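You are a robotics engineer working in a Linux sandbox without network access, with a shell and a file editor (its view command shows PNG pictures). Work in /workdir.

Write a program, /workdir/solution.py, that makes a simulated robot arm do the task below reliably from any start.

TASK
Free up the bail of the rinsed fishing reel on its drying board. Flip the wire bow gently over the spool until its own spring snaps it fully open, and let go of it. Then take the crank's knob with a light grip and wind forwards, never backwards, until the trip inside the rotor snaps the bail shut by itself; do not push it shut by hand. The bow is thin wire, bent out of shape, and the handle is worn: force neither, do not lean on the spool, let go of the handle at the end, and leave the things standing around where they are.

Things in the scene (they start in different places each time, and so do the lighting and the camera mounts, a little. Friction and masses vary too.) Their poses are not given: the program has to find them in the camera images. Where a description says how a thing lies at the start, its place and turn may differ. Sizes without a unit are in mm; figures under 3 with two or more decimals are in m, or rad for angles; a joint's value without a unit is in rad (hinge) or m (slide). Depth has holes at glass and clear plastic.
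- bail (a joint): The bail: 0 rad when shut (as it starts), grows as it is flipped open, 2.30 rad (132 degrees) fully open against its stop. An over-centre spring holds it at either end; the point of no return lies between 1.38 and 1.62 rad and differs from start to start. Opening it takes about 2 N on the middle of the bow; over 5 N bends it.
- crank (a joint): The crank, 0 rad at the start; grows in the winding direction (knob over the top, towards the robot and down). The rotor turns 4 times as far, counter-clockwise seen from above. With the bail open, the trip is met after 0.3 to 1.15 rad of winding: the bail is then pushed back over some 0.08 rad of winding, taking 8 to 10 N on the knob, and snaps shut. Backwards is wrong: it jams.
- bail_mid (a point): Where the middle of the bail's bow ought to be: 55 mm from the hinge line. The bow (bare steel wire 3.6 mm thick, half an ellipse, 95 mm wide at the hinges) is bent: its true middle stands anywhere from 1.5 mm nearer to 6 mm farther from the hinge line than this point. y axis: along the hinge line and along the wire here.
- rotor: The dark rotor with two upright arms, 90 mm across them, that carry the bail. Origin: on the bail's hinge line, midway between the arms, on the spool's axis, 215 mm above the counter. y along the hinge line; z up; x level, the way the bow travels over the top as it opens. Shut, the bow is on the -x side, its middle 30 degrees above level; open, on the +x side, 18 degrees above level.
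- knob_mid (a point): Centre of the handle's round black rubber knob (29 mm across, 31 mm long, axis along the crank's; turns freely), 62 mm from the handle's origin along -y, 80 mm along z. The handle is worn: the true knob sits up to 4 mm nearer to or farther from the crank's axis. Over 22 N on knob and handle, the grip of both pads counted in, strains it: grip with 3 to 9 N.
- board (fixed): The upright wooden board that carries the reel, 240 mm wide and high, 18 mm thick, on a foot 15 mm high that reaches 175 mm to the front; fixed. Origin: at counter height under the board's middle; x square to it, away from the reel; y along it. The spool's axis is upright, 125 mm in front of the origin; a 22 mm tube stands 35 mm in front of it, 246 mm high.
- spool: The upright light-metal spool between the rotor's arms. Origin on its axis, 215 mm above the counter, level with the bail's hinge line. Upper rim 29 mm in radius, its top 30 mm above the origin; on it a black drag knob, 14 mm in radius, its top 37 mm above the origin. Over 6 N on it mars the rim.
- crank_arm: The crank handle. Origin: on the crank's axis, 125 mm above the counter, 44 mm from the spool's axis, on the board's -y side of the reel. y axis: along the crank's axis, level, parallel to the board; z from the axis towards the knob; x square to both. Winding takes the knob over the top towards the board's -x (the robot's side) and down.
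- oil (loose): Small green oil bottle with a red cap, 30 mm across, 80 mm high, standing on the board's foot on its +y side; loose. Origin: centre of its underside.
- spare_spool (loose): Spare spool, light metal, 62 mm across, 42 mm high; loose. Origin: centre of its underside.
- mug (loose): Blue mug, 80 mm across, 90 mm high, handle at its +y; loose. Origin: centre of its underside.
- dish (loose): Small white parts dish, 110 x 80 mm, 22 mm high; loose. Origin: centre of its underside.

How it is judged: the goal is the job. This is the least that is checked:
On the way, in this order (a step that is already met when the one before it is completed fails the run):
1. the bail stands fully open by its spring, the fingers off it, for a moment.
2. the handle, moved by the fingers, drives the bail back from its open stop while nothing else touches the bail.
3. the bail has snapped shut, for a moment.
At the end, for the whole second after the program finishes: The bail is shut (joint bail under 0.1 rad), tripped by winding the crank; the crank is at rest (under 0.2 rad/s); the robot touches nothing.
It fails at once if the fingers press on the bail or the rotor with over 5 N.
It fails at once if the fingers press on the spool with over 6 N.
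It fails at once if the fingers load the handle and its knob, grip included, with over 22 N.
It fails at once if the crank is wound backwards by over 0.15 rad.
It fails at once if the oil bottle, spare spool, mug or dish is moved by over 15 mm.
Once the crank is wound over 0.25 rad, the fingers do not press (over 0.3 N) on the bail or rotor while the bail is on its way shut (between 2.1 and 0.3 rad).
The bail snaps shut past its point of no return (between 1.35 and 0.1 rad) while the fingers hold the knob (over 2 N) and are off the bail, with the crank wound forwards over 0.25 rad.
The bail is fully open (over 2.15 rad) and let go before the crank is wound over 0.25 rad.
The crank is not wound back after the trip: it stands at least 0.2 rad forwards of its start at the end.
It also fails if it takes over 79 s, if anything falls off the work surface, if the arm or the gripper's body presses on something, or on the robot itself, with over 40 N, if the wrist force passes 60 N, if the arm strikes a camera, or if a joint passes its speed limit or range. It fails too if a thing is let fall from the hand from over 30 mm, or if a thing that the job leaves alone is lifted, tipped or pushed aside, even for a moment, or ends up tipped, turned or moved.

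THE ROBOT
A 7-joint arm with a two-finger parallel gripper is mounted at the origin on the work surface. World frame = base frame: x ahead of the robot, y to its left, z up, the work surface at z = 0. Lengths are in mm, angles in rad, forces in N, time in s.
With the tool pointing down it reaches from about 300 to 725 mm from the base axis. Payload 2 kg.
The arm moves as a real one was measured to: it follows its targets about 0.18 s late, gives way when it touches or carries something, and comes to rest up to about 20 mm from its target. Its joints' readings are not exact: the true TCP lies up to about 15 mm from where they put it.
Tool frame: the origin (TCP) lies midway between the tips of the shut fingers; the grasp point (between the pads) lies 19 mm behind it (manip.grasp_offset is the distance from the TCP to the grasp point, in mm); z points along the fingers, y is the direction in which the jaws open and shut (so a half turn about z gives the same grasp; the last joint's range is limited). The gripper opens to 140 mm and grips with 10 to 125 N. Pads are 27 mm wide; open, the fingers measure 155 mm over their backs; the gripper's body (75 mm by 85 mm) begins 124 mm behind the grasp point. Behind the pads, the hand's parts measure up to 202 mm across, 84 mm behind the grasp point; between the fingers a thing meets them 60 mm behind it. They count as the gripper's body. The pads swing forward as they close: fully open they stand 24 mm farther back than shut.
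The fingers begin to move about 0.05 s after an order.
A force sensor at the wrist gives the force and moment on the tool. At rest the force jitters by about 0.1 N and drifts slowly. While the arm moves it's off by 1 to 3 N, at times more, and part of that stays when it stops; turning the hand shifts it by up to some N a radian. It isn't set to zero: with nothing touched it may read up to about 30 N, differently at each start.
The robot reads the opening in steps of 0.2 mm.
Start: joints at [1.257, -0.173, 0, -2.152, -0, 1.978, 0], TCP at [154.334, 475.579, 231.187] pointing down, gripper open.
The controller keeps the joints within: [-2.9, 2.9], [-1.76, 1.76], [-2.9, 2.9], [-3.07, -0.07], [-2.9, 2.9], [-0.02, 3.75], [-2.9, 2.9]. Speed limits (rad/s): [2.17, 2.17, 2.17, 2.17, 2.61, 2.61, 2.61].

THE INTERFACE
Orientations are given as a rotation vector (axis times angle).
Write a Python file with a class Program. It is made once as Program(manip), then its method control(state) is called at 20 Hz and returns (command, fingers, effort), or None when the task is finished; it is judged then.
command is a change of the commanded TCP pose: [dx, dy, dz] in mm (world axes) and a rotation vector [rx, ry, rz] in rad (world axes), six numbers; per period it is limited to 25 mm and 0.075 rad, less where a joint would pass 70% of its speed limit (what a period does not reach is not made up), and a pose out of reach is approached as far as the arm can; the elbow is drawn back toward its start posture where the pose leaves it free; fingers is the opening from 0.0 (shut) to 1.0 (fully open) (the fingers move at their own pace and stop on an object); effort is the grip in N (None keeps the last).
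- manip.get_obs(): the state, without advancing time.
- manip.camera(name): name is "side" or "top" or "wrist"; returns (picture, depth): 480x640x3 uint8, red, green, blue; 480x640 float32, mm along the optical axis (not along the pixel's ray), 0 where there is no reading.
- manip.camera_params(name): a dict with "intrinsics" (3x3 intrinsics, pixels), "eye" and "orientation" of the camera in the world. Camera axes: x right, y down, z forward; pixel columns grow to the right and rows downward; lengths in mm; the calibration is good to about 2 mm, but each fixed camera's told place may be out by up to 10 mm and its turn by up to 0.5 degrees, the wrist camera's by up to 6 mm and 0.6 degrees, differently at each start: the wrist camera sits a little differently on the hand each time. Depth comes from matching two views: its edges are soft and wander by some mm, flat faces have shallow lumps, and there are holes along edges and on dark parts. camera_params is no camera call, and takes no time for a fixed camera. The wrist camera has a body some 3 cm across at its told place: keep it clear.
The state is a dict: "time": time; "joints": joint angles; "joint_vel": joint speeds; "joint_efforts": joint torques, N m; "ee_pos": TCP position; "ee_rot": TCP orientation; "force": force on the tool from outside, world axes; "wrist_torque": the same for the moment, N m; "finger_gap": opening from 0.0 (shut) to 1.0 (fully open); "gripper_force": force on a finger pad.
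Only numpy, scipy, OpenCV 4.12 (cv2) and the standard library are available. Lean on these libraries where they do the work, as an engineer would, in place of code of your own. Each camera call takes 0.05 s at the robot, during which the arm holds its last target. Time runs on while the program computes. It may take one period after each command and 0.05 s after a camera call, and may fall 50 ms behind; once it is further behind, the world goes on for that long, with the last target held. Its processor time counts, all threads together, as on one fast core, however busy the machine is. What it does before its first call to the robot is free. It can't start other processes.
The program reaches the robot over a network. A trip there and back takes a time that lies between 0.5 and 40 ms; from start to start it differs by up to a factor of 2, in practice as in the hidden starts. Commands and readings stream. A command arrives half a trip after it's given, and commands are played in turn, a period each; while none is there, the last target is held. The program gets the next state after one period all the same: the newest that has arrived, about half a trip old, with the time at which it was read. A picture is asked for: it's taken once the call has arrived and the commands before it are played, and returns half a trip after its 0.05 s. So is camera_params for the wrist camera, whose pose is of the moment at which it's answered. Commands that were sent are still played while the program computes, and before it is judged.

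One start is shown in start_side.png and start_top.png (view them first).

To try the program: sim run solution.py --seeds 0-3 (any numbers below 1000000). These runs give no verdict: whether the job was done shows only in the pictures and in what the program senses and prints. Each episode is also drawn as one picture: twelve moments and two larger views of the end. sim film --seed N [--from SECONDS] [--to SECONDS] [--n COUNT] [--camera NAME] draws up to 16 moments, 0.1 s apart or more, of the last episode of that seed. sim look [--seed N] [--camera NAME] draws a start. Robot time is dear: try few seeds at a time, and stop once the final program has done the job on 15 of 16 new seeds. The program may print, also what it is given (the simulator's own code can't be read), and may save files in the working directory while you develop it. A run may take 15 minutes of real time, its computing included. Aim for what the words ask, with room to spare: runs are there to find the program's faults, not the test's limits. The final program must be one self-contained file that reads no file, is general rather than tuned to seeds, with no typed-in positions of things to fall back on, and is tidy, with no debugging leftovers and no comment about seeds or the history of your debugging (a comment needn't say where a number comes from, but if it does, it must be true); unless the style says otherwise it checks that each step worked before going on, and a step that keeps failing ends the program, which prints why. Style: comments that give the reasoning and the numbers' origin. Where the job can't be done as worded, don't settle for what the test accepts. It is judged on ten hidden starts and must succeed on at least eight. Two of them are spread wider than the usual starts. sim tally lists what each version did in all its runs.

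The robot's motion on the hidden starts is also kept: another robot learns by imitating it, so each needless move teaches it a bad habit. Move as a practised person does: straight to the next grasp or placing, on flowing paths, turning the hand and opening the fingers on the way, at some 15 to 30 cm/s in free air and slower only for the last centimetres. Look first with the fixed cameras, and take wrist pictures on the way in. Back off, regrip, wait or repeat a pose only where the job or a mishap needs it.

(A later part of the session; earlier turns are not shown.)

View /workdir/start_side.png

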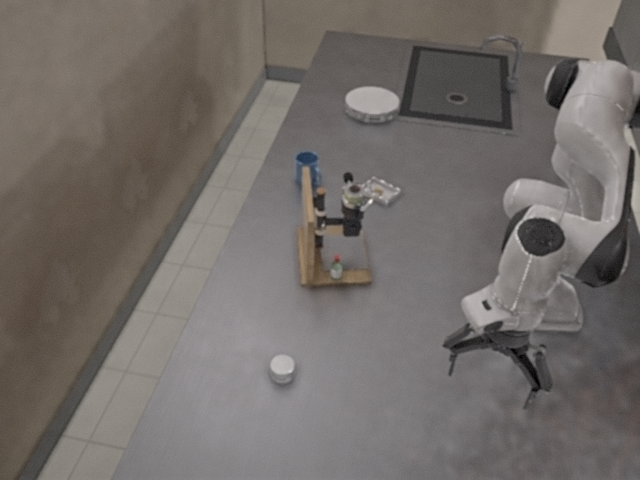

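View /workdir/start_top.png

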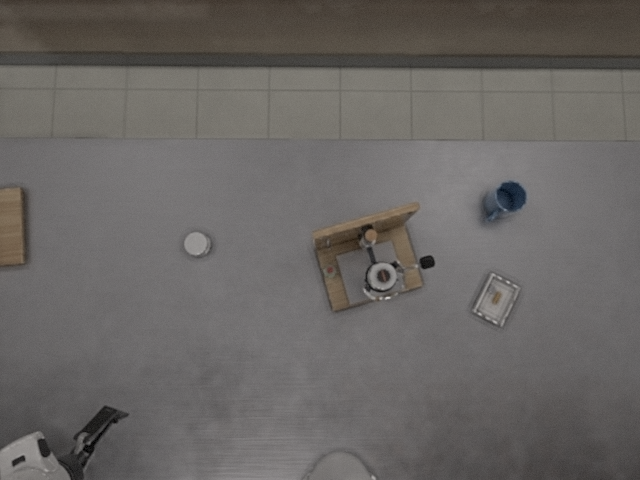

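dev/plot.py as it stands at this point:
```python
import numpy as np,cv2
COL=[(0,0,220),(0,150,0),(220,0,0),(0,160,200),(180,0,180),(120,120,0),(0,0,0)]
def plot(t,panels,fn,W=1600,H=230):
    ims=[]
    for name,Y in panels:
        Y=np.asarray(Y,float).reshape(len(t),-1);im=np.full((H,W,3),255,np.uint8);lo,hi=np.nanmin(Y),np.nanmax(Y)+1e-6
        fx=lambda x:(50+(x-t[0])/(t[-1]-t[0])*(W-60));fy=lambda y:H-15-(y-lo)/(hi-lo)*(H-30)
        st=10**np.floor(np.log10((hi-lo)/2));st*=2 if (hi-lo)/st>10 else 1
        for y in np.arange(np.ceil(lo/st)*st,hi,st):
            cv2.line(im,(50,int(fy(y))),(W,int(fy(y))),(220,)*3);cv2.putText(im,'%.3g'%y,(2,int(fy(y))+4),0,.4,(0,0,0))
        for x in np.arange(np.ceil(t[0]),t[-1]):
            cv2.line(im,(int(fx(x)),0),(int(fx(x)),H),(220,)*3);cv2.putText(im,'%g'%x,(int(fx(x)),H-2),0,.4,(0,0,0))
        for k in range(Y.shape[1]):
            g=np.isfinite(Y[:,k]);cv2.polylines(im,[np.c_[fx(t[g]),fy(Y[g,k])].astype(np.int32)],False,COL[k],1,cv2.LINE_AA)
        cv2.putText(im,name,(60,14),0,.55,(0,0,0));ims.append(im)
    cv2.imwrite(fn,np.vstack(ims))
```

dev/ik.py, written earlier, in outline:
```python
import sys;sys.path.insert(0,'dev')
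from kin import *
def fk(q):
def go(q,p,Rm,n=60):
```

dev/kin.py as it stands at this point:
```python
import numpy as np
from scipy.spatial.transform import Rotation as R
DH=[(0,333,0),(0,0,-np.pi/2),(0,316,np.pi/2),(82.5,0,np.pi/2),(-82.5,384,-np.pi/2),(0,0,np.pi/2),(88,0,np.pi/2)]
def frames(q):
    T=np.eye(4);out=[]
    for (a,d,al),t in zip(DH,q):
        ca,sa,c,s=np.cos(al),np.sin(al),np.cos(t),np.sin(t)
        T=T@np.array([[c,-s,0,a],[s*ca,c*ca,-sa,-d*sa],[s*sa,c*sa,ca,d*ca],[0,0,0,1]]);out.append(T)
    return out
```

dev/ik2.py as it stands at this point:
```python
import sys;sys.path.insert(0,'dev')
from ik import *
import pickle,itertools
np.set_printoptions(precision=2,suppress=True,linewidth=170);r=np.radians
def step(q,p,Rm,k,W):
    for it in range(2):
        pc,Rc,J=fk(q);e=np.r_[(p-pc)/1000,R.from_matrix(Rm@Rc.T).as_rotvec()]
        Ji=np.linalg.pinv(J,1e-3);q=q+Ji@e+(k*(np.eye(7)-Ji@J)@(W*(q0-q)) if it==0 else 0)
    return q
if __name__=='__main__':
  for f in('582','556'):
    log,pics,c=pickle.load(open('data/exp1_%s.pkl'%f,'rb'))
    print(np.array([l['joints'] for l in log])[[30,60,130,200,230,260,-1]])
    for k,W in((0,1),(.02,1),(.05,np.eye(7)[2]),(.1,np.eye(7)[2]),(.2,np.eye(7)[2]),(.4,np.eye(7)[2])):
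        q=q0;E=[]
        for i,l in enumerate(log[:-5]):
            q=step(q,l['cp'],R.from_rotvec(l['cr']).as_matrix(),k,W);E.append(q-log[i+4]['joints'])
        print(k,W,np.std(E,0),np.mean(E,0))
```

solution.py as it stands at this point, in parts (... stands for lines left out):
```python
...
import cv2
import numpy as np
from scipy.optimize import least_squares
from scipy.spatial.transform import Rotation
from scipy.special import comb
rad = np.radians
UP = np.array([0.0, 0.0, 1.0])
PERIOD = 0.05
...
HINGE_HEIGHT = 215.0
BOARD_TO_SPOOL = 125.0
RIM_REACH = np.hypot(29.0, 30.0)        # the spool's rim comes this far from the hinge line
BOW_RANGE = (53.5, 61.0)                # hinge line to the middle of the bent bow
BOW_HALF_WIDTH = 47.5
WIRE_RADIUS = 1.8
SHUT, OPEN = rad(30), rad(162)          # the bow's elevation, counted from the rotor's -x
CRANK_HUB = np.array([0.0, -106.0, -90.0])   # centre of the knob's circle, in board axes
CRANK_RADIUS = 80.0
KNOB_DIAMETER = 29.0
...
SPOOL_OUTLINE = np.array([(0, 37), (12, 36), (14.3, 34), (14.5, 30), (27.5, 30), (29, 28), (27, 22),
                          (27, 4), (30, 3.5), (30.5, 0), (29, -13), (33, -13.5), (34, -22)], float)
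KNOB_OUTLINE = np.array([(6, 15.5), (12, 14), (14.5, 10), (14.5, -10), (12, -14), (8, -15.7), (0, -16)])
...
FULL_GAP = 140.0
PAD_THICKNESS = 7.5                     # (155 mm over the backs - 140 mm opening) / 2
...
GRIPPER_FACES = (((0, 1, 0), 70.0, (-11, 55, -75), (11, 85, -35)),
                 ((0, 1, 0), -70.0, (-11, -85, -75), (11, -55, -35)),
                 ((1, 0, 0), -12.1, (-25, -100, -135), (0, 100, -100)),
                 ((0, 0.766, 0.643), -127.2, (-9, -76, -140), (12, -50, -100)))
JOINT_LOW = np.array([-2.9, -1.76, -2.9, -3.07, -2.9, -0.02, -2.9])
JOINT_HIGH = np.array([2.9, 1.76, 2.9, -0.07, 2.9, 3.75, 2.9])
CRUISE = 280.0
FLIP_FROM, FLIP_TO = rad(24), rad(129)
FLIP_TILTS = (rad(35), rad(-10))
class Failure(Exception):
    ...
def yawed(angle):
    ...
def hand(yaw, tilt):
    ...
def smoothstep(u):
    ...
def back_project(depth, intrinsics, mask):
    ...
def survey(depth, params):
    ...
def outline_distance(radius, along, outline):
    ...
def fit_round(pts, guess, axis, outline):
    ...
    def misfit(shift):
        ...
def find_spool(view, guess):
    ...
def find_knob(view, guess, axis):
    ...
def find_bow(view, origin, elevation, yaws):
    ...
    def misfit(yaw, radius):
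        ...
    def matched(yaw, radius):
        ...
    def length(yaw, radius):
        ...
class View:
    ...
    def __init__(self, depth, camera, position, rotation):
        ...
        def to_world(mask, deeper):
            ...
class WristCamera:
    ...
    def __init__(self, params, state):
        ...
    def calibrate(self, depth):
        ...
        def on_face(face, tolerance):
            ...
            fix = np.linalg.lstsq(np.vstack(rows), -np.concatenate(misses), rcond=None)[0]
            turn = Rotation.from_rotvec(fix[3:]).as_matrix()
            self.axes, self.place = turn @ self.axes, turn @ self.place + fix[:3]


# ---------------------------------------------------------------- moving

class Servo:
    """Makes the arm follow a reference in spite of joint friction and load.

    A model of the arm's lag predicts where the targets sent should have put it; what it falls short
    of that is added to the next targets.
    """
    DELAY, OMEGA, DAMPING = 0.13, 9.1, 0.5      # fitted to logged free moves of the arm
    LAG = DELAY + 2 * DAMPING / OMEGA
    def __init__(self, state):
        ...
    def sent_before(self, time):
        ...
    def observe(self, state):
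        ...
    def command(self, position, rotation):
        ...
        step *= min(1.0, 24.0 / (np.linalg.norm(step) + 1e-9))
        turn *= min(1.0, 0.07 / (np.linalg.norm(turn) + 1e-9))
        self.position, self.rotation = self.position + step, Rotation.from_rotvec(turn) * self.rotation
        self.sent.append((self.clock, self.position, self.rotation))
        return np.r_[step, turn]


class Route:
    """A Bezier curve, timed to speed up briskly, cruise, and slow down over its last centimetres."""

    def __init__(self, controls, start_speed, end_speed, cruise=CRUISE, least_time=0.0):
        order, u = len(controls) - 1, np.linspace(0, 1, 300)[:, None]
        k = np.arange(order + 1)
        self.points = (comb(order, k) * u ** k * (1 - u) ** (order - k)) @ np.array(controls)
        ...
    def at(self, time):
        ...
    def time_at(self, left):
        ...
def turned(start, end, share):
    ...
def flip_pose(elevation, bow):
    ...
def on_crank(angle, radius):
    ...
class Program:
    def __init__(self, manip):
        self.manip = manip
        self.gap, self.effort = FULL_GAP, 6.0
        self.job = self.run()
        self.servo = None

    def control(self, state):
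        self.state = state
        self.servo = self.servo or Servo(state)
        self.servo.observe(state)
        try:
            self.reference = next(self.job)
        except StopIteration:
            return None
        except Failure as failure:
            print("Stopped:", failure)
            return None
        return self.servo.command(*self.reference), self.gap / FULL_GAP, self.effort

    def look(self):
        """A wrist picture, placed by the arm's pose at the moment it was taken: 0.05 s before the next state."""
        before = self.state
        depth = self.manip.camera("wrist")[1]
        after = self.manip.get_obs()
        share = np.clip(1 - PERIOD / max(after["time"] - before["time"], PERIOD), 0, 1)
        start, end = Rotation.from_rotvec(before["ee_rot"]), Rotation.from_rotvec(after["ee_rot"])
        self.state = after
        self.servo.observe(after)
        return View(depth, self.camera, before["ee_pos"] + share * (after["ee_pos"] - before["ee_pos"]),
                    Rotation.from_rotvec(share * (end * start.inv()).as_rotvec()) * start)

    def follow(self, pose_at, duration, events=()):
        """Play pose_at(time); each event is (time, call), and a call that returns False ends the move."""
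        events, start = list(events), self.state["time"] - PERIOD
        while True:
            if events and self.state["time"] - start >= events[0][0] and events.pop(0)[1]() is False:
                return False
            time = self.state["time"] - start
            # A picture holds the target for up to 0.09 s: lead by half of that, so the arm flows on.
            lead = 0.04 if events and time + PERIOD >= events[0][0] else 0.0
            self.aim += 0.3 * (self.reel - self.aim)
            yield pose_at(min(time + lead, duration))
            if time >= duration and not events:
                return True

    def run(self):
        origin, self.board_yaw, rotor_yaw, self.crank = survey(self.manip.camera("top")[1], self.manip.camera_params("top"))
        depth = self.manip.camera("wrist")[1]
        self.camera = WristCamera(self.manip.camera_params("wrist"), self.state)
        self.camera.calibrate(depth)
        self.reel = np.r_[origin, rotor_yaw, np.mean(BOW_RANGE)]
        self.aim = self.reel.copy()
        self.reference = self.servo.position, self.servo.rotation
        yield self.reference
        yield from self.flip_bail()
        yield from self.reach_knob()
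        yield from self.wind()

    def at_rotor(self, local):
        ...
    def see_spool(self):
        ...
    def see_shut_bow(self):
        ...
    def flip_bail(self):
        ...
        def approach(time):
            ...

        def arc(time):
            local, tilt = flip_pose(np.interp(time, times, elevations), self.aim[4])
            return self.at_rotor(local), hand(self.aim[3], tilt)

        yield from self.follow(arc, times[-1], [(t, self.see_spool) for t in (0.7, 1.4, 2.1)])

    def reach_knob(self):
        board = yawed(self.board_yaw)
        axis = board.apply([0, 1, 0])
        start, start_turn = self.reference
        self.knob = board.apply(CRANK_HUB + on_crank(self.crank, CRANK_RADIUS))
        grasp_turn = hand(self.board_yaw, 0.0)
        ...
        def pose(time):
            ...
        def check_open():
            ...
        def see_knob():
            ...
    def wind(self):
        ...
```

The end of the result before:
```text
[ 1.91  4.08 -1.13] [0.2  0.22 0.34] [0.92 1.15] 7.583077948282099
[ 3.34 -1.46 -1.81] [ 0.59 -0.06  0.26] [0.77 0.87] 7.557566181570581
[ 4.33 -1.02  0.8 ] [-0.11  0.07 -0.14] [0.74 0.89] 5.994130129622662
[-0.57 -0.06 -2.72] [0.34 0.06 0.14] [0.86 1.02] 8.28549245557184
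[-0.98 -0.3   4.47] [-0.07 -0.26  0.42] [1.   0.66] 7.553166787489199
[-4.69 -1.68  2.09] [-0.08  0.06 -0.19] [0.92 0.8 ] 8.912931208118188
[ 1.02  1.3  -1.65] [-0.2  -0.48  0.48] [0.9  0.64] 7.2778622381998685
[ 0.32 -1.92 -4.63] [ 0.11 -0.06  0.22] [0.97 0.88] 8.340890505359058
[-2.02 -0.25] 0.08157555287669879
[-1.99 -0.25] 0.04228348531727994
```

```bash
cd /workdir; cat > dev/an.py <<'E'
import sys;sys.path[:0]=['.','dev']
from solution import *
import pickle,glob,os
from plot import plot
np.set_printoptions(precision=2,suppress=True,linewidth=190)
def load(tag):
    f='data/run_%s.pkl'%tag if tag else max(glob.glob('data/run_*'),key=os.path.getmtime)
    D=pickle.load(open(f,'rb'));L=D['log'];D['G']=lambda k:np.array([l[k] for l in L]);return D
if __name__=='__main__':
    D=load(sys.argv[1] if len(sys.argv)>1 else None);G=D['G'];t=G('time')
    for c in D['calls']: print(c)
    reel=G('reel');Ry=yawed(reel[-1,3]) if 0 else yawed(reel[np.where(G('ph')=='flip_bail')[0][-1],3])
    ref=np.stack([np.interp(t-.265,G('tc'),G('ref')[:,k]) for k in range(3)],1)
    err=Ry.inv().apply(G('ee_pos')-ref);v=np.linalg.norm(np.gradient(G('ee_pos'),t,axis=0),axis=1)
    plot(t,[('err rotor frame',np.clip(err,-12,12)),('shortfall',Ry.inv().apply(G('short'))),('F',Ry.inv().apply(G('force')-G('force')[0])),('gripper force',G('gripper_force')),('gap',np.clip(np.c_[G('finger_gap')*140,G('gap')],20,40)),('speed, cpu ms',np.c_[v,G('cpu')*1000]),('margin',np.clip(np.minimum(G('joints')-JOINT_LOW,JOINT_HIGH-G('joints')),0,1))],'pics/p.png',H=190)
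    ims=[p[1][...,::-1] for p in D['pics'][2:]];ims+=[ims[0]*0]*(-len(ims)%4)
    cv2.imwrite('pics/w.png',cv2.resize(np.vstack([np.hstack(ims[i:i+4]) for i in range(0,len(ims),4)]),None,fx=.75,fy=.75,interpolation=cv2.INTER_AREA))
E
sim run dev/dbg.py --seeds 2; python3 dev/an.py
```

View /workdir/pics/p.png

View /workdir/pics/w.png

```text
seed 2: ran (11.75 s, 0.05 s of it while the program computed)
  peaks (forces smoothed over 0.04 s; joint_speed as a share of its limit): {'wrist_N': 2.26, 'joint_speed': 0.46}
  printed:
    open (52, np.float64(-0.26533866695555874), 55.02357129569982) shut (0, np.float64(-0.6353194432521354), 55.0)
    0.0880688093709143 0.13616698136531738 83.59917471950352 [-7.3529661  -0.33973317 83.2751818 ]
    log 559_97 t 10.4167
seed 2 drawn, picture: /workdir/pics/film_12_2.png
1 run
(0.0, 'survey', (array([559.64,  97.43, 215.  ]), np.float64(0.004257021234999025), np.float64(-0.1171914291348641), np.float64(0.13616698136531738)))
(2.27, 'find_spool', array([557.04,  97.95, 224.76]))
(2.27, 'find_bow', (76, np.float64(-0.2279066189808889), 55.951803678062845))
(2.7, 'find_spool', array([556.42,  97.22, 224.08]))
(2.7, 'find_bow', (62, np.float64(-0.21644042277349632), 56.05103559882666))
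(3.78, 'find_spool', array([556.47,  95.59, 224.  ]))
(4.52, 'find_spool', array([557.94,  93.39, 223.85]))
(5.2, 'find_spool', array([558.81,  90.41, 222.69]))
(6.28, 'find_spool', array([557.44,  87.82, 221.77]))
(6.28, 'find_bow', (52, np.float64(-0.26533866695555874), 55.02357129569982))
(6.28, 'find_bow', (0, np.float64(-0.6353194432521354), 55.0))
(6.28, 'find_knob', array([550.54, -18.55, 215.05]))
(6.92, 'find_knob', array([550.28, -16.76, 214.59]))
```

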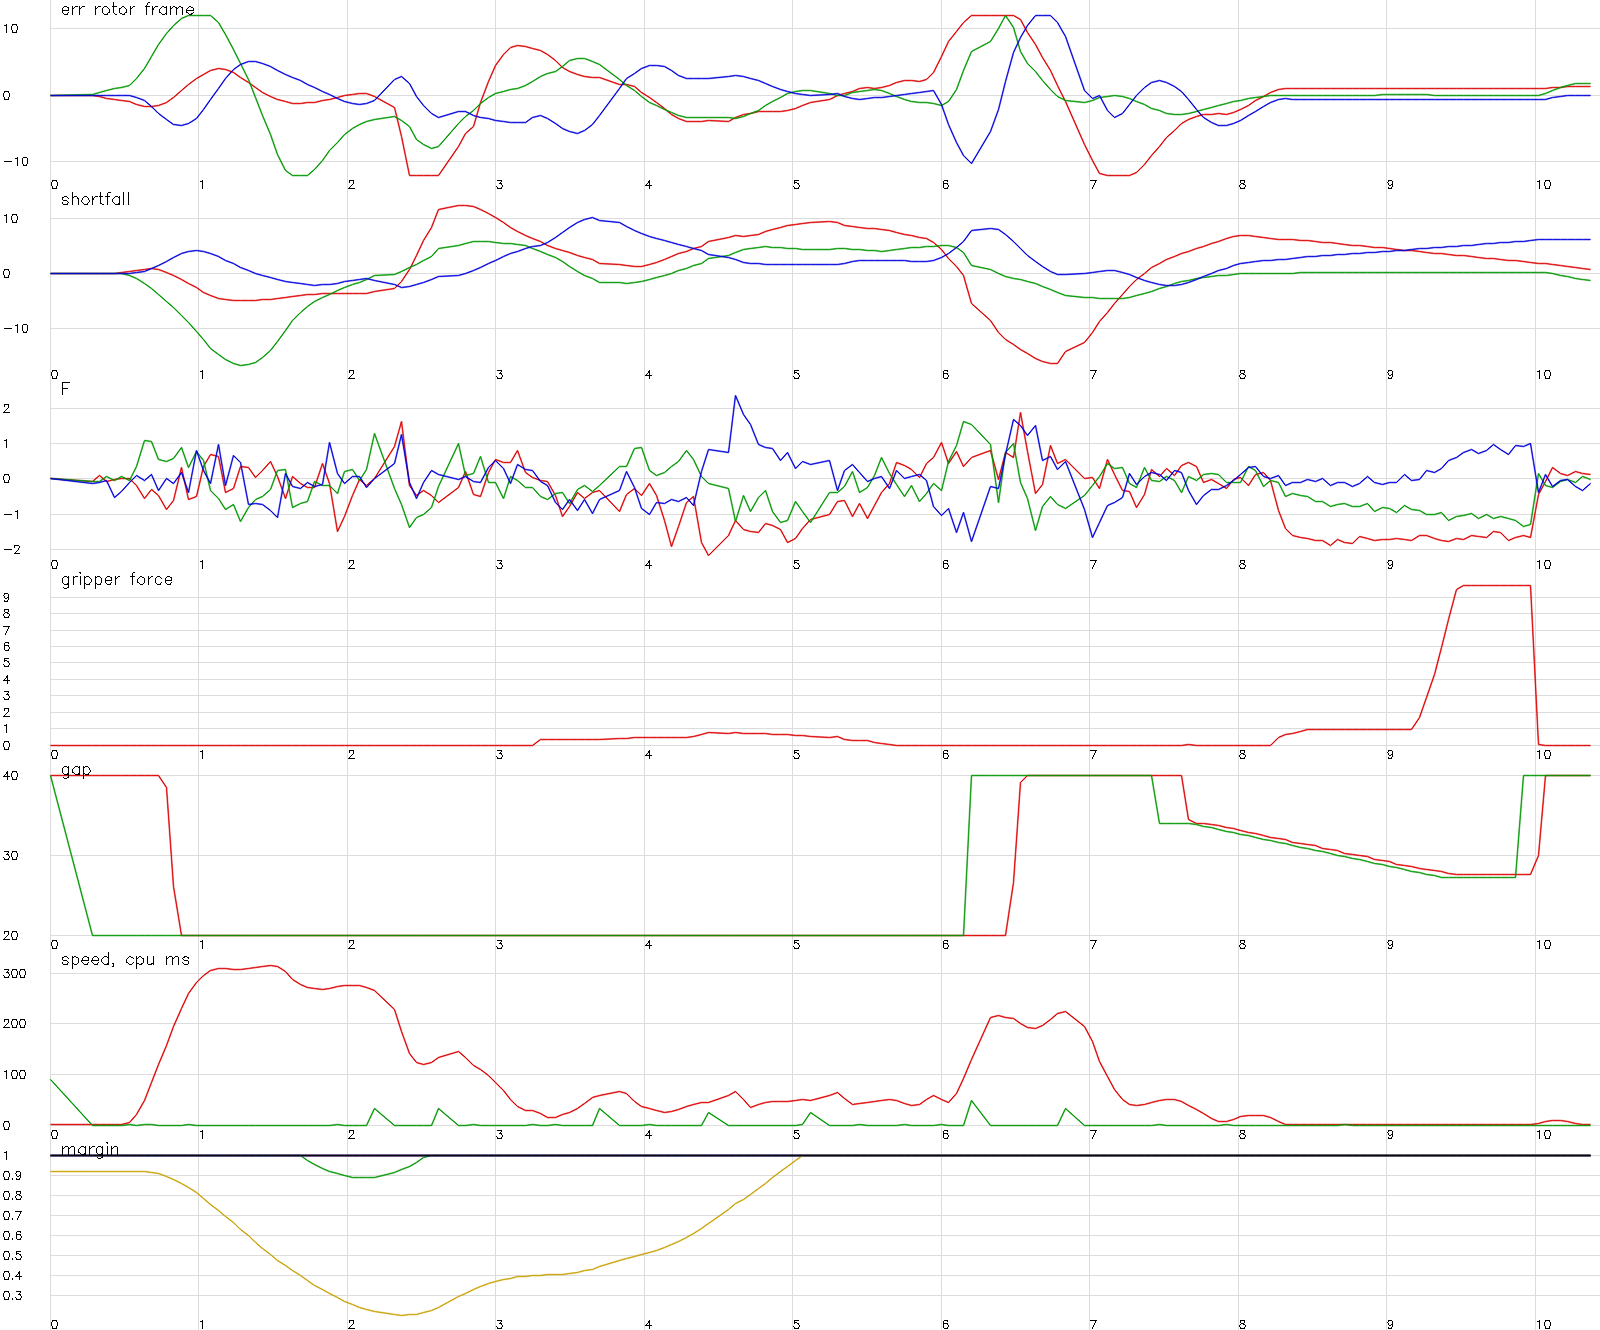

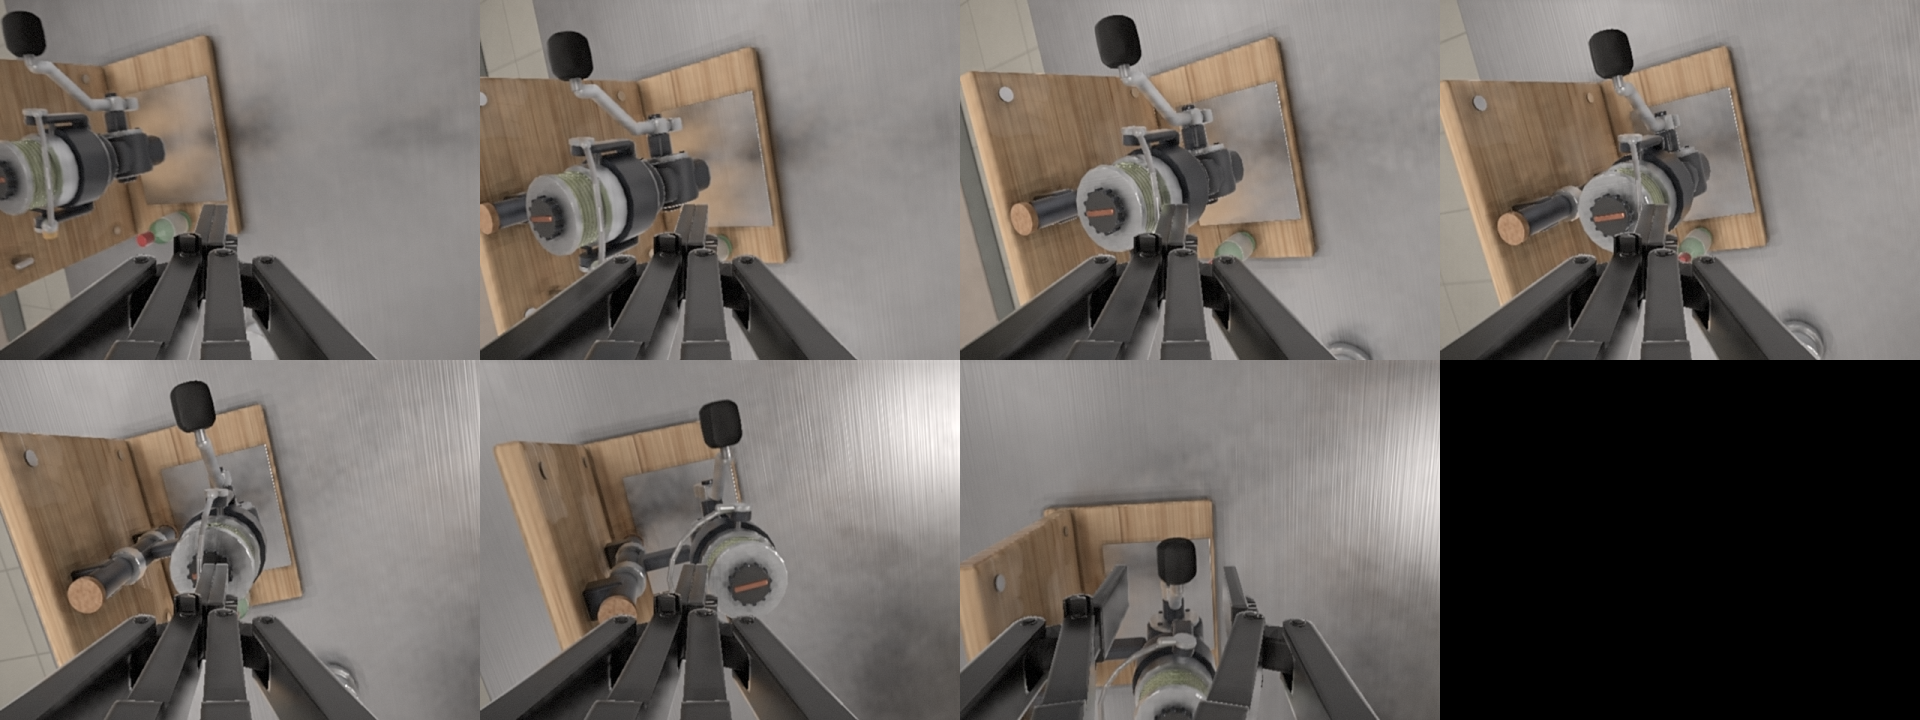

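```bash
cd /workdir; cat > dev/id1.py <<'E'
import sys;sys.path[:0]=['.','dev']
import numpy as np,pickle,glob
from scipy.spatial.transform import Rotation as R
from scipy.optimize import least_squares
from ik import fk
from plot import plot
np.set_printoptions(precision=3,suppress=True,linewidth=190)
runs=[]
for f in('582','556'):
    log=pickle.load(open('data/exp1_%s.pkl'%f,'rb'))[0];G=lambda k:np.array([l[k] for l in log])
    runs.append(dict(t=G('time'),tc=G('time'),cp=G('cp'),cr=G('cr'),q=G('joints'),v=G('joint_vel'),p=G('ee_pos'),r=G('ee_rot'),tau=G('joint_efforts')))
    r=runs[-1];t=r['t'];j=np.where(np.diff(t)>.06)[0];r['tc']=t.copy();r['tc'][j]=t[j+1]-.05
for r in runs:
    r['J']=np.array([fk(q)[2] for q in r['q']]);r['a']=np.gradient(r['v'],r['t'],axis=0)
def err(r,dl):
    t=r['t']-dl;I=lambda A:np.stack([np.interp(t,r['tc'],A[:,k]) for k in range(3)],1)
    from scipy.spatial.transform import Slerp
    Rc=Slerp(r['tc'],R.from_rotvec(r['cr']))(np.clip(t,r['tc'][0],r['tc'][-1]))
    return np.c_[(I(r['cp'])-r['p'])/1000,(Rc*R.from_rotvec(r['r']).inv()).as_rotvec()]
W=np.array([1000]*3+[200]*3)
for dl in(.05,.08,.11,.14):
  for v0 in(.005,.02):
    A=[];b=[]
    for r in runs:
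        k=np.abs(r['v']).max(1)>.05
        X=np.concatenate([r['J']*F[:,None,:] for F in(r['v'],np.tanh(r['v']/v0),r['a'],np.ones_like(r['v']))],2)
        A.append((X*W[:,None])[k].reshape(-1,28));b.append((err(r,dl)*W)[k].ravel())
    A=np.vstack(A);b=np.concatenate(b);x=np.linalg.lstsq(A,b,rcond=None)[0];print(dl,v0,(A@x-b).reshape(-1,6).std(0))
    if dl==.11:print(x.reshape(4,7))
r=runs[0];plot(r['t'],[('v',r['v']),('tau',r['tau'][:,[0,2,4,5,6]]),('v small',np.clip(r['v'],-.03,.03))],'pics/p.png',H=350)
E
python3 dev/id1.py
```

View /workdir/pics/p.png

```text
0.05 0.005 [3.944 3.33  2.894 2.07  2.706 1.595]
0.05 0.02 [4.022 3.326 2.923 2.068 2.723 1.601]
0.08 0.005 [3.754 2.995 2.66  1.91  2.584 1.483]
0.08 0.02 [3.827 2.998 2.685 1.904 2.607 1.492]
0.11 0.005 [3.595 2.729 2.482 1.787 2.493 1.402]
[[ 0.129  0.174  0.124  0.18   0.137  0.134  0.142]
 [ 0.004  0.002  0.002  0.004  0.01   0.011  0.018]
 [ 0.012  0.017  0.009  0.011  0.004  0.004  0.008]
 [-0.005 -0.008  0.007 -0.004 -0.001 -0.     0.002]]
0.11 0.02 [3.661 2.739 2.504 1.776 2.523 1.413]
[[ 0.127  0.173  0.124  0.18   0.134  0.127  0.141]
 [ 0.004  0.002  0.002  0.003  0.011  0.013  0.019]
 [ 0.012  0.017  0.009  0.011  0.004  0.004  0.007]
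 [-0.005 -0.008  0.007 -0.004 -0.001 -0.     0.003]]
0.14 0.005 [3.471 2.546 2.366 1.699 2.429 1.351]
0.14 0.02 [3.529 2.562 2.384 1.683 2.463 1.364]
```

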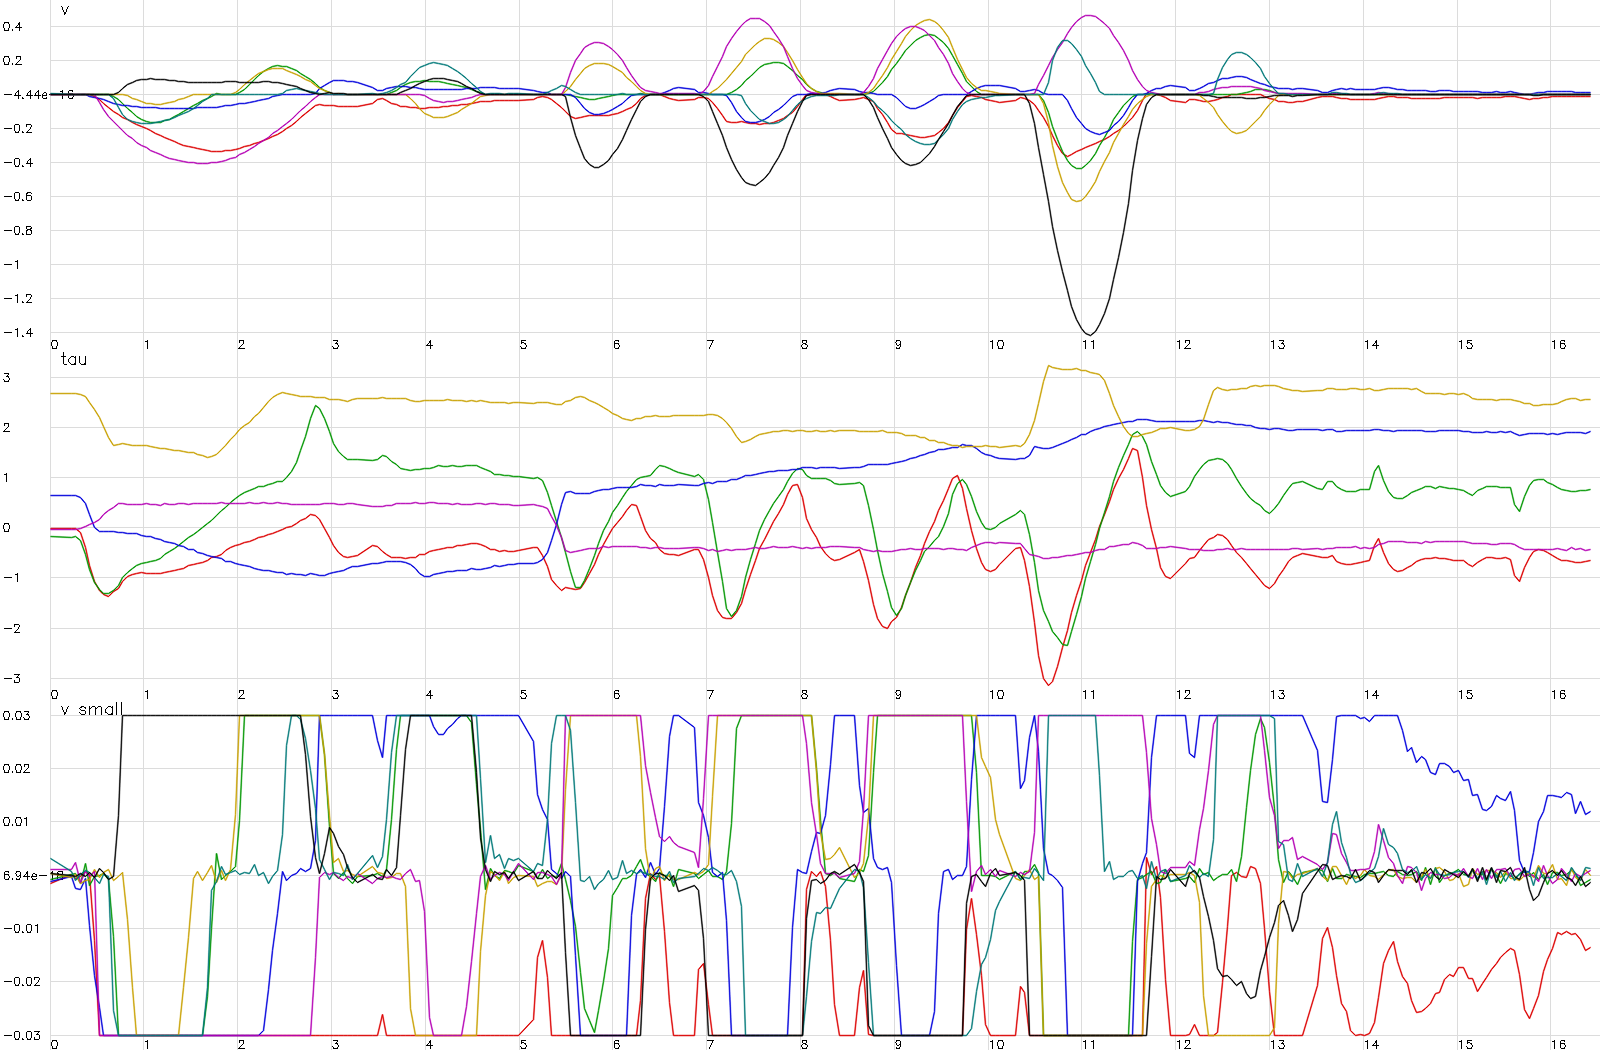

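```bash
cd /workdir; cat > dev/dyn.py <<'E'
import sys;sys.path[:0]=['.','dev']
import numpy as np,pickle
from scipy.spatial.transform import Rotation as R
from kin import frames
from ik import fk,q0
from ik2 import step
MS=[4.97,.647,3.229,3.588,1.226,1.667,.7355,1.2]
CM=np.array([(.0039,.0021,-.0476),(-.0031,-.0287,.0035),(.0275,.0393,-.0665),(-.0532,.1044,.0275),(-.012,.0411,-.0384),(.0601,-.0141,-.0105),(.0105,-.0043,.0616),(0,0,.18)])
IN=np.array([(.703,.707,.009),(.008,.028,.026),(.037,.036,.011),(.026,.02,.028),(.0355,.0295,.0086),(.002,.0044,.0054),(.0125,.01,.0048),(.005,.005,.002)])
def MJ(q):
    F=np.array(frames(q));Z=F[:,:3,2];O=F[:,:3,3]/1000;M=np.zeros((7,7))
    for i in range(8):
        k=min(i,6);Rm=F[k,:3,:3];c=O[k]+Rm@CM[i];m=(np.arange(7)<=k)[:,None]
        Jv=np.cross(Z,c-O)*m;Jw=(Z*m)@Rm;M+=MS[i]*Jv@Jv.T+(Jw*IN[i])@Jw.T
    return M,np.c_[np.cross(Z,O[6]+.107*Z[6]-O),Z].T,np.c_[np.cross(Z,O[6]+.35087*Z[6]-O),Z].T
def substep(q,v,qc,M,J,P,dt,ext=0):
    """batched over parameter sets"""
    Kp=P['kq'][:,:,None]*np.eye(7)+np.einsum('ki,bk,kj->bij',J,P['kx'],J);Kd=P['dq'][:,:,None]*np.eye(7)+np.einsum('ki,bk,kj->bij',J,P['dx'],J)
    A=M*P['m'][:,None,None]+P['arm'][:,None,None]*np.eye(7)
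    b=(A@v[...,None])[...,0]+dt*((Kp@(qc-q)[...,None])[...,0]+P['bias']+ext);A=A+dt*Kd
    v=v.copy();f=P['f']*dt
    for it in range(4):
        for i in range(7):
            r=b[:,i]-(A[:,i]*v).sum(1)+A[:,i,i]*v[:,i];v[:,i]=(r-np.clip(r,-f[:,i],f[:,i]))/A[:,i,i]
    return q+dt*v,v
X0=np.r_[40,30,50,25,35,25,10, 400,15, 4,6,5,5,3,2,1, 37,2, .5,.9,.5,.9,.6,.4,.45, 1,.1,.05]
def unpack(X):
    E=X0*np.exp(X[:,:28]);return dict(kq=E[:,:7],kx=np.repeat(E[:,7:9],3,1),dq=E[:,9:16],dx=np.repeat(E[:,16:18],3,1),f=E[:,18:25],m=E[:,25],arm=E[:,26],dl=E[:,27],bias=X[:,28:35])
if __name__=='__main__':
    from scipy.optimize import least_squares
    from plot import plot
    np.set_printoptions(precision=3,suppress=True,linewidth=190);runs=[];dt=.0125
    for f in('582','556'):
        log=pickle.load(open('data/exp1_%s.pkl'%f,'rb'))[0];G=lambda k:np.array([l[k] for l in log])
        t=G('time');j=np.where(np.diff(t)>.06)[0];tc=t.copy();tc[j]=t[j+1]-.05
        q=q0;Q=[];off=fk(q0)[0]-log[0]['ee_pos']
        Rf=R.from_matrix(fk(q0)[1])*R.from_rotvec(log[0]['ee_rot']).inv()
        for l in log: q=step(q,l['cp']+off*USE if (USE:=int(sys.argv[1])) else l['cp'],((Rf if USE else R.identity())*R.from_rotvec(l['cr'])).as_matrix(),.05,np.eye(7)[2]);Q.append(q)
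        Q=np.array(Q);tt=np.ravel(np.c_[tc,tc+.0499]);QQ=np.stack([np.r_[Q[:1],Q[:-1]],Q],1).reshape(-1,7)
        runs.append(dict(t=t,tt=tt,QQ=QQ,q=G('joints'),mj=[MJ(q) for q in G('joints')]))
    def sim(X,r):
        P=unpack(X);g=np.arange(0,r['t'][-1]+dt,dt);q=np.tile(r['q'][0],(len(X),1));v=q*0;out=[]
        QC=np.stack([np.interp(g[:,None]-P['dl'],r['tt'],r['QQ'][:,k]) for k in range(7)],-1);idx=np.minimum(np.searchsorted(r['t'],g),len(r['t'])-1)
        for n in range(len(g)):
            out.append(q);M,J,_=r['mj'][idx[n]];q,v=substep(q,v,QC[n],M,J,P,dt)
        out=np.array(out);u=r['t']/dt;i=np.minimum(u.astype(int),len(g)-2);w=(u-i)[:,None,None];e=out[i]*(1-w)+out[i+1]*w-r['q'][:,None]
        return np.einsum('tij,tbj->bti',np.array([m[2] for m in r['mj']]),e)*np.array([1000]*3+[150]*3)
    res=lambda X:np.concatenate([sim(X,r).reshape(len(X),-1) for r in runs]+[X*3],1)
    def jac(x):
        r=res(np.r_[x[None],x+.03*np.eye(35)]);return ((r[1:]-r[0])/.03).T
    s=least_squares(lambda x:res(x[None])[0],np.zeros(35),jac,max_nfev=15,loss='soft_l1')
    print(unpack(s.x[None]),s.fun[:-35].reshape(-1,6).std(0));np.save('data/dyn%s.npy'%sys.argv[1],s.x)
E
export OMP_NUM_THREADS=1 OPENBLAS_NUM_THREADS=1; (python3 dev/dyn.py 0 > /tmp/o0 &  python3 dev/dyn.py 1 > /tmp/o1; wait); cat /tmp/o0 /tmp/o1
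```

```text
{'kq': array([[45.698, 23.08 , 37.027, 14.248, 20.833, 24.126, 10.317]]), 'kx': array([[271.962, 271.962, 271.962,  12.535,  12.535,  12.535]]), 'dq': array([[5.955, 5.076, 6.127, 3.629, 1.98 , 2.434, 1.116]]), 'dx': array([[29.663, 29.663, 29.663,  2.158,  2.158,  2.158]]), 'f': array([[0.481, 0.706, 0.453, 0.527, 0.441, 0.68 , 0.414]]), 'm': array([0.832]), 'arm': array([0.07]), 'dl': array([0.072]), 'bias': array([[ 0.38 ,  0.954, -0.445, -0.203,  0.062, -0.071, -0.037]])} [0.935 1.017 1.355 0.698 0.917 0.342]
{'kq': array([[40.966, 24.506, 49.623, 15.835, 23.33 , 35.023, 10.331]]), 'kx': array([[285.352, 285.352, 285.352,  12.734,  12.734,  12.734]]), 'dq': array([[5.567, 5.278, 8.001, 3.921, 2.347, 4.146, 1.144]]), 'dx': array([[31.78 , 31.78 , 31.78 ,  2.191,  2.191,  2.191]]), 'f': array([[0.399, 0.745, 0.548, 0.604, 0.489, 0.906, 0.419]]), 'm': array([0.891]), 'arm': array([0.085]), 'dl': array([0.069]), 'bias': array([[ 0.618,  1.608, -0.676, -0.654, -0.032, -0.054, -0.022]])} [0.996 1.05  1.327 0.814 0.841 0.361]
```

```bash
cd /workdir; python3 - <<'E'
s=open('solution.py').read()
a=s.index('class Servo:');b=s.index('class Route:')
s=s[:a]+'''def jacobians(joints):
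    """Jacobians (m, rad) of the flange and of the TCP."""
    frame, axes, origins = np.eye(4), [], []
    for (a, d, twist), joint in zip(LINKS, joints):
        ct, st, c, s = np.cos(twist), np.sin(twist), np.cos(joint), np.sin(joint)
        frame = frame @ [[c, -s, 0, a], [s * ct, c * ct, -st, -d * st], [s * st, c * st, ct, d * ct], [0, 0, 0, 1]]
        axes.append(frame[:3, 2])
        origins.append(frame[:3, 3])
    axes, origins = np.array(axes), np.array(origins)
    return [np.c_[np.cross(axes, origins[-1] + out * axes[-1] - origins), axes].T for out in (0.107, 0.351)]


class Servo:
    """Makes the soft arm follow a reference to a millimetre or two.

    The arm behaves like springs and dampers in its joints and at its flange, with dry friction in
    each joint; the figures below were fitted to logged free moves. The target is put ahead of the
    reference by the stretch those springs need, and an integrator makes up the rest.
    """
    JOINT_SPRINGS, FLANGE_SPRINGS = np.diag([44, 25, 42, 16, 23, 26, 10.0]), np.diag([290.0] * 3 + [13.0] * 3)
    JOINT_DAMPERS, FLANGE_DAMPERS = np.diag([5.8, 5.1, 6.5, 3.8, 2.2, 2.7, 1.1]), np.diag([30.0] * 3 + [2.1] * 3)
    JOINT_INERTIA, FLANGE_INERTIA = np.diag([0.4, 0.6, 0.3, 0.15, 0.08, 0.08, 0.07]), np.diag([4.0] * 3 + [0.0] * 3)
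    FRICTION = np.array([0.45, 0.7, 0.48, 0.55, 0.45, 0.65, 0.41])
    DELAY = 0.11
    SMOOTH = 0.5
    KI, KP, V0 = 0.15, 0.3, 0.03
    UNITS = np.array([1000.0] * 3 + [1.0] * 3)

    def __init__(self, state):
        self.position, self.rotation = state["ee_pos"].copy(), Rotation.from_rotvec(state["ee_rot"])
        self.history = [(state["time"] - 1.0, self.position, self.rotation)]
        self.speed, self.shortfall, self.error = np.zeros(6), np.zeros(6), np.zeros(6)

    def observe(self, state):
        """Compare the arm with the reference that has had time to reach it."""
        due = state["time"] - self.DELAY
        recent = self.history[-8:]
        times = [entry[0] for entry in recent]
        position = [np.interp(due, times, [entry[1][axis] for entry in recent]) for axis in range(3)]
        rotation = recent[np.argmin(abs(np.array(times) - due))][2]
        turn = (rotation * Rotation.from_rotvec(state["ee_rot"]).inv()).as_rotvec()
        # A degree or two of turn does no harm, and hunting it against the wrist's friction would.
        turn *= max(0.0, 1 - rad(2.0) / (np.linalg.norm(turn) + 1e-9))
        self.error = np.r_[position - state["ee_pos"], turn]
        self.shortfall += self.KI * self.error

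    def command(self, state, position, rotation, hold=0.0):
        """The step to send. hold: how long the target will stand still after it, for a picture."""
        then, last_position, last_rotation = self.history[-1]
        elapsed = max(state["time"] - then, PERIOD)
        self.history.append((state["time"], position, rotation))
        speed = np.r_[position - last_position, (rotation * last_rotation.inv()).as_rotvec()] / elapsed
        change = self.SMOOTH * (speed - self.speed)
        self.speed += change

        flange, tcp = jacobians(state["joints"])
        inverse = np.linalg.pinv(tcp, 1e-2)
        # The controller also draws joint 3 back to zero, at about 1 / s, where the pose leaves it free.
        rates = inverse @ (self.speed / self.UNITS) - (np.eye(7) - inverse @ tcp)[:, 2] * state["joints"][2]
        torque = (self.JOINT_DAMPERS + flange.T @ self.FLANGE_DAMPERS @ flange) @ rates \\
            + (self.JOINT_INERTIA + flange.T @ self.FLANGE_INERTIA @ flange) @ inverse @ (change / elapsed / self.UNITS) \\
            + self.FRICTION * np.tanh(rates / self.V0)
        stretch = tcp @ np.linalg.solve(self.JOINT_SPRINGS + flange.T @ self.FLANGE_SPRINGS @ flange, torque)
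        ahead = stretch * self.UNITS + self.shortfall + self.KP * self.error + self.speed * hold / 2

        step = position + ahead[:3] - self.position
        turn = (Rotation.from_rotvec(ahead[3:]) * rotation * self.rotation.inv()).as_rotvec()
        # Stay inside what the controller takes in a period, as it would drop the excess unseen.
        share = 1 / max(1.0, np.linalg.norm(step) / 24.5, np.linalg.norm(turn) / 0.074,
                        np.max(abs(inverse @ (np.r_[step, turn] / self.UNITS)) / (0.66 * JOINT_SPEED * PERIOD)))
        self.position, self.rotation = self.position + share * step, Rotation.from_rotvec(share * turn) * self.rotation
        return share * np.r_[step, turn]


'''+s[b:]
s=s.replace('''
CRUISE =''','''JOINT_SPEED = np.array([2.17] * 4 + [2.61] * 3)
# Denavit-Hartenberg (a, d in m, twist) of the Franka arm; they reproduce the TCP pose it reports.
LINKS = ((0, 0.333, 0), (0, 0, -np.pi / 2), (0, 0.316, np.pi / 2), (0.0825, 0, np.pi / 2),
         (-0.0825, 0.384, -np.pi / 2), (0, 0, np.pi / 2), (0.088, 0, np.pi / 2))

CRUISE =''')
s=s.replace("self.servo.command(*self.reference)","self.servo.command(self.state, *self.reference, self.hold)")
s=s.replace("self.servo = None\n","self.servo = None\n        self.hold = 0.0\n")
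s=s.replace('''            lead = 0.04 if events and time + PERIOD >= events[0][0] else 0.0''','''            self.hold = 0.08 if events and time + PERIOD >= events[0][0] else 0.0''').replace("min(time + lead, duration)","min(time, duration)")
s=s.replace("        self.servo.observe(after)\n","")
open('solution.py','w').write(s)
E
cat > dev/off.py <<'E'
"""offline free-motion test of the servo on the fitted arm model"""
import sys;sys.path[:0]=['.','dev']
from dyn import *
import solution as S
from ik import LO,HI
from plot import plot
from multiprocessing import Pool
np.set_printoptions(precision=2,suppress=True,linewidth=190)
class Arm:
    def __init__(s,which,trip,fs):
        s.P=unpack(np.load('data/dyn%d.npy'%which)[None]);s.P['f']=s.P['f']*fs;s.trip=trip;s.q=q0[None].copy();s.v=s.q*0;s.t=0;s.qc=q0.copy();s.T=[-1,0];s.Q=[q0,q0];s.rest=None
        s.adv(.5)
    def adv(s,T):
        n=int(round(T/.0083));dt=T/n
        for i in range(n):
            if i%3==0:M,J,_=MJ(s.q[0])
            qc=np.array([np.interp(s.t-.037-s.trip,s.T[-12:],np.array(s.Q[-12:])[:,k]) for k in range(7)])
            s.q,s.v=substep(s.q,s.v,qc[None],M,J,s.P,dt);s.t+=dt
    def get_obs(s):
        p,Rm,_=fk(s.q[0]);return dict(time=s.t,joints=s.q[0].copy(),joint_vel=s.v[0].copy(),ee_pos=p,ee_rot=R.from_matrix(Rm).as_rotvec(),gripper_force=0,force=np.zeros(3),finger_gap=0)
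    def camera(s,n): s.adv(.05+s.trip);return None,None
    def camera_params(s,n): return None
    def send(s,c):
        p,Rm,_=fk(s.qc);qn=step(s.qc,p+c[:3],R.from_rotvec(c[3:]).as_matrix()@Rm,.05,np.eye(7)[2]);d=qn-s.qc
        qn=np.clip(s.qc+d/max(1,(abs(d)/(.7*.05*S.JOINT_SPEED)).max()),LO,HI);s.T+=[s.t+1e-6,s.t+.05];s.Q+=[s.qc,qn];s.qc=qn;s.adv(.05)
class Cam:
    def __init__(s,*a):pass
    def calibrate(s,d):pass
class V:
    def __init__(s,*a):pass
CASES=[((560,97),0,-13,5,0,.033,1),((582,71),-18,-57,-2,1,.01,1.2),((556,148),26,48,-6,0,.04,.8),((490,64),-7,10,0,1,.02,1),((545,-38),20,40,10,0,.005,1.1),((500,120),-20,15,-14,0,.03,1)]
def run(a):
    case,par=a;s,by,ry,c,which,trip,fs=case;O=np.r_[s,215.];by,ry,c=np.radians([by,ry,c])
    for k,v in par.items(): setattr(S.Servo,k,v)
    S.WristCamera=Cam;S.View=V;S.survey=lambda *a:(O+[8,-8,-6],by,ry+.08,c);S.find_spool=lambda v,g:O.copy()
    S.find_bow=lambda v,o,e,y:(60 if (e==S.SHUT)==(ph()=='flip_bail') else 0,ry,55.);S.find_knob=lambda *a:O+S.yawed(by).apply(S.CRANK_HUB+S.on_crank(c,80));S.print=lambda *a:0
    A=Arm(which,trip,fs);P=S.Program(A);L=[];ph=lambda:P.job.gi_yieldfrom.__name__ if P.job.gi_yieldfrom else ''
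    while True:
        st=A.get_obs();r=P.control(st)
        if r is None or ph() not in('','flip_bail','reach_knob'):break
        L.append((st['time'],*P.servo.error[:3],*S.yawed(ry).inv().apply(st['ee_pos']-O),ph()=='flip_bail',np.linalg.norm(r[0][:3])));A.send(r[0])
    L=np.array(L);e=S.yawed(ry).inv().apply(L[:,1:4]);x=L[:,4:7];rho=np.hypot(x[:,0],x[:,2]);arc=(L[:,7]>0)&(np.linalg.norm(x,axis=1)<62)&(x[:,2]>14)
    rad=(e[:,0]*x[:,0]+e[:,2]*x[:,2])/rho
    return L,e,np.r_[abs(rad[arc]).max(),np.linalg.norm(e[arc],axis=1).max(),np.linalg.norm(e[-8:],axis=1).max(),np.linalg.norm(e,axis=1).max()]
if __name__=='__main__':
    base={k:getattr(S.Servo,k) for k in('KI','KP','V0','DELAY','SMOOTH')}
    with Pool(4) as pool:
        for i,par in enumerate(eval(sys.argv[1])):
            r=pool.map(run,[(c,dict(base,**par)) for c in CASES]);m=np.array([x[2] for x in r]);print(par,'mean',m.mean(0),'max',m.max(0))
            if i==0: L,e,_=r[int(sys.argv[2])];plot(L[:,0],[('err',np.clip(e,-15,15)),('pos',np.clip(L[:,4:7],-120,120)),('step',L[:,8]),('speed',np.linalg.norm(np.gradient(L[:,4:7],L[:,0],axis=0),axis=1))],'pics/p.png')
E
export OMP_NUM_THREADS=1 OPENBLAS_NUM_THREADS=1; time python3 dev/off.py "[{},{'KP':0},{'KP':.7},{'KI':.08},{'KI':.22},{'V0':.015},{'V0':.06},{'DELAY':.14},{'DELAY':.08},{'SMOOTH':.8},{'SMOOTH':.35}]" 0
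```

View /workdir/pics/p.png

```text
{} mean [ 2.13  3.3  15.07 26.29] max [ 3.14  4.19 26.08 35.44]
{'KP': 0} mean [ 2.72  4.14 19.82 26.17] max [ 5.37  6.53 27.61 32.48]
{'KP': 0.7} mean [ 2.6   3.54  7.73 26.8 ] max [ 3.5   4.11 17.16 40.31]
{'KI': 0.08} mean [ 2.52  4.26  9.34 23.32] max [ 3.18  6.81 14.86 34.44]
{'KI': 0.22} mean [ 2.69  4.96 21.1  31.79] max [ 5.66 10.51 42.27 45.42]
{'V0': 0.015} mean [ 2.06  3.13 15.13 26.22] max [ 2.96  4.37 26.12 35.42]
{'V0': 0.06} mean [ 2.36  3.57 15.03 26.38] max [ 3.35  4.92 26.17 35.51]
{'DELAY': 0.14} mean [ 1.92  3.01 11.65 23.59] max [ 2.46  3.76 19.89 39.27]
{'DELAY': 0.08} mean [ 2.64  3.7  18.85 31.37] max [ 4.14  4.69 32.99 39.53]
{'SMOOTH': 0.8} mean [ 1.87  3.07  8.84 21.48] max [ 2.43  4.01 17.12 33.07]
{'SMOOTH': 0.35} mean [ 3.12  3.83 21.84 31.05] max [ 5.05  5.15 37.06 38.3 ]

real	0m14.737s
user	0m43.797s
sys	0m0.176s
```

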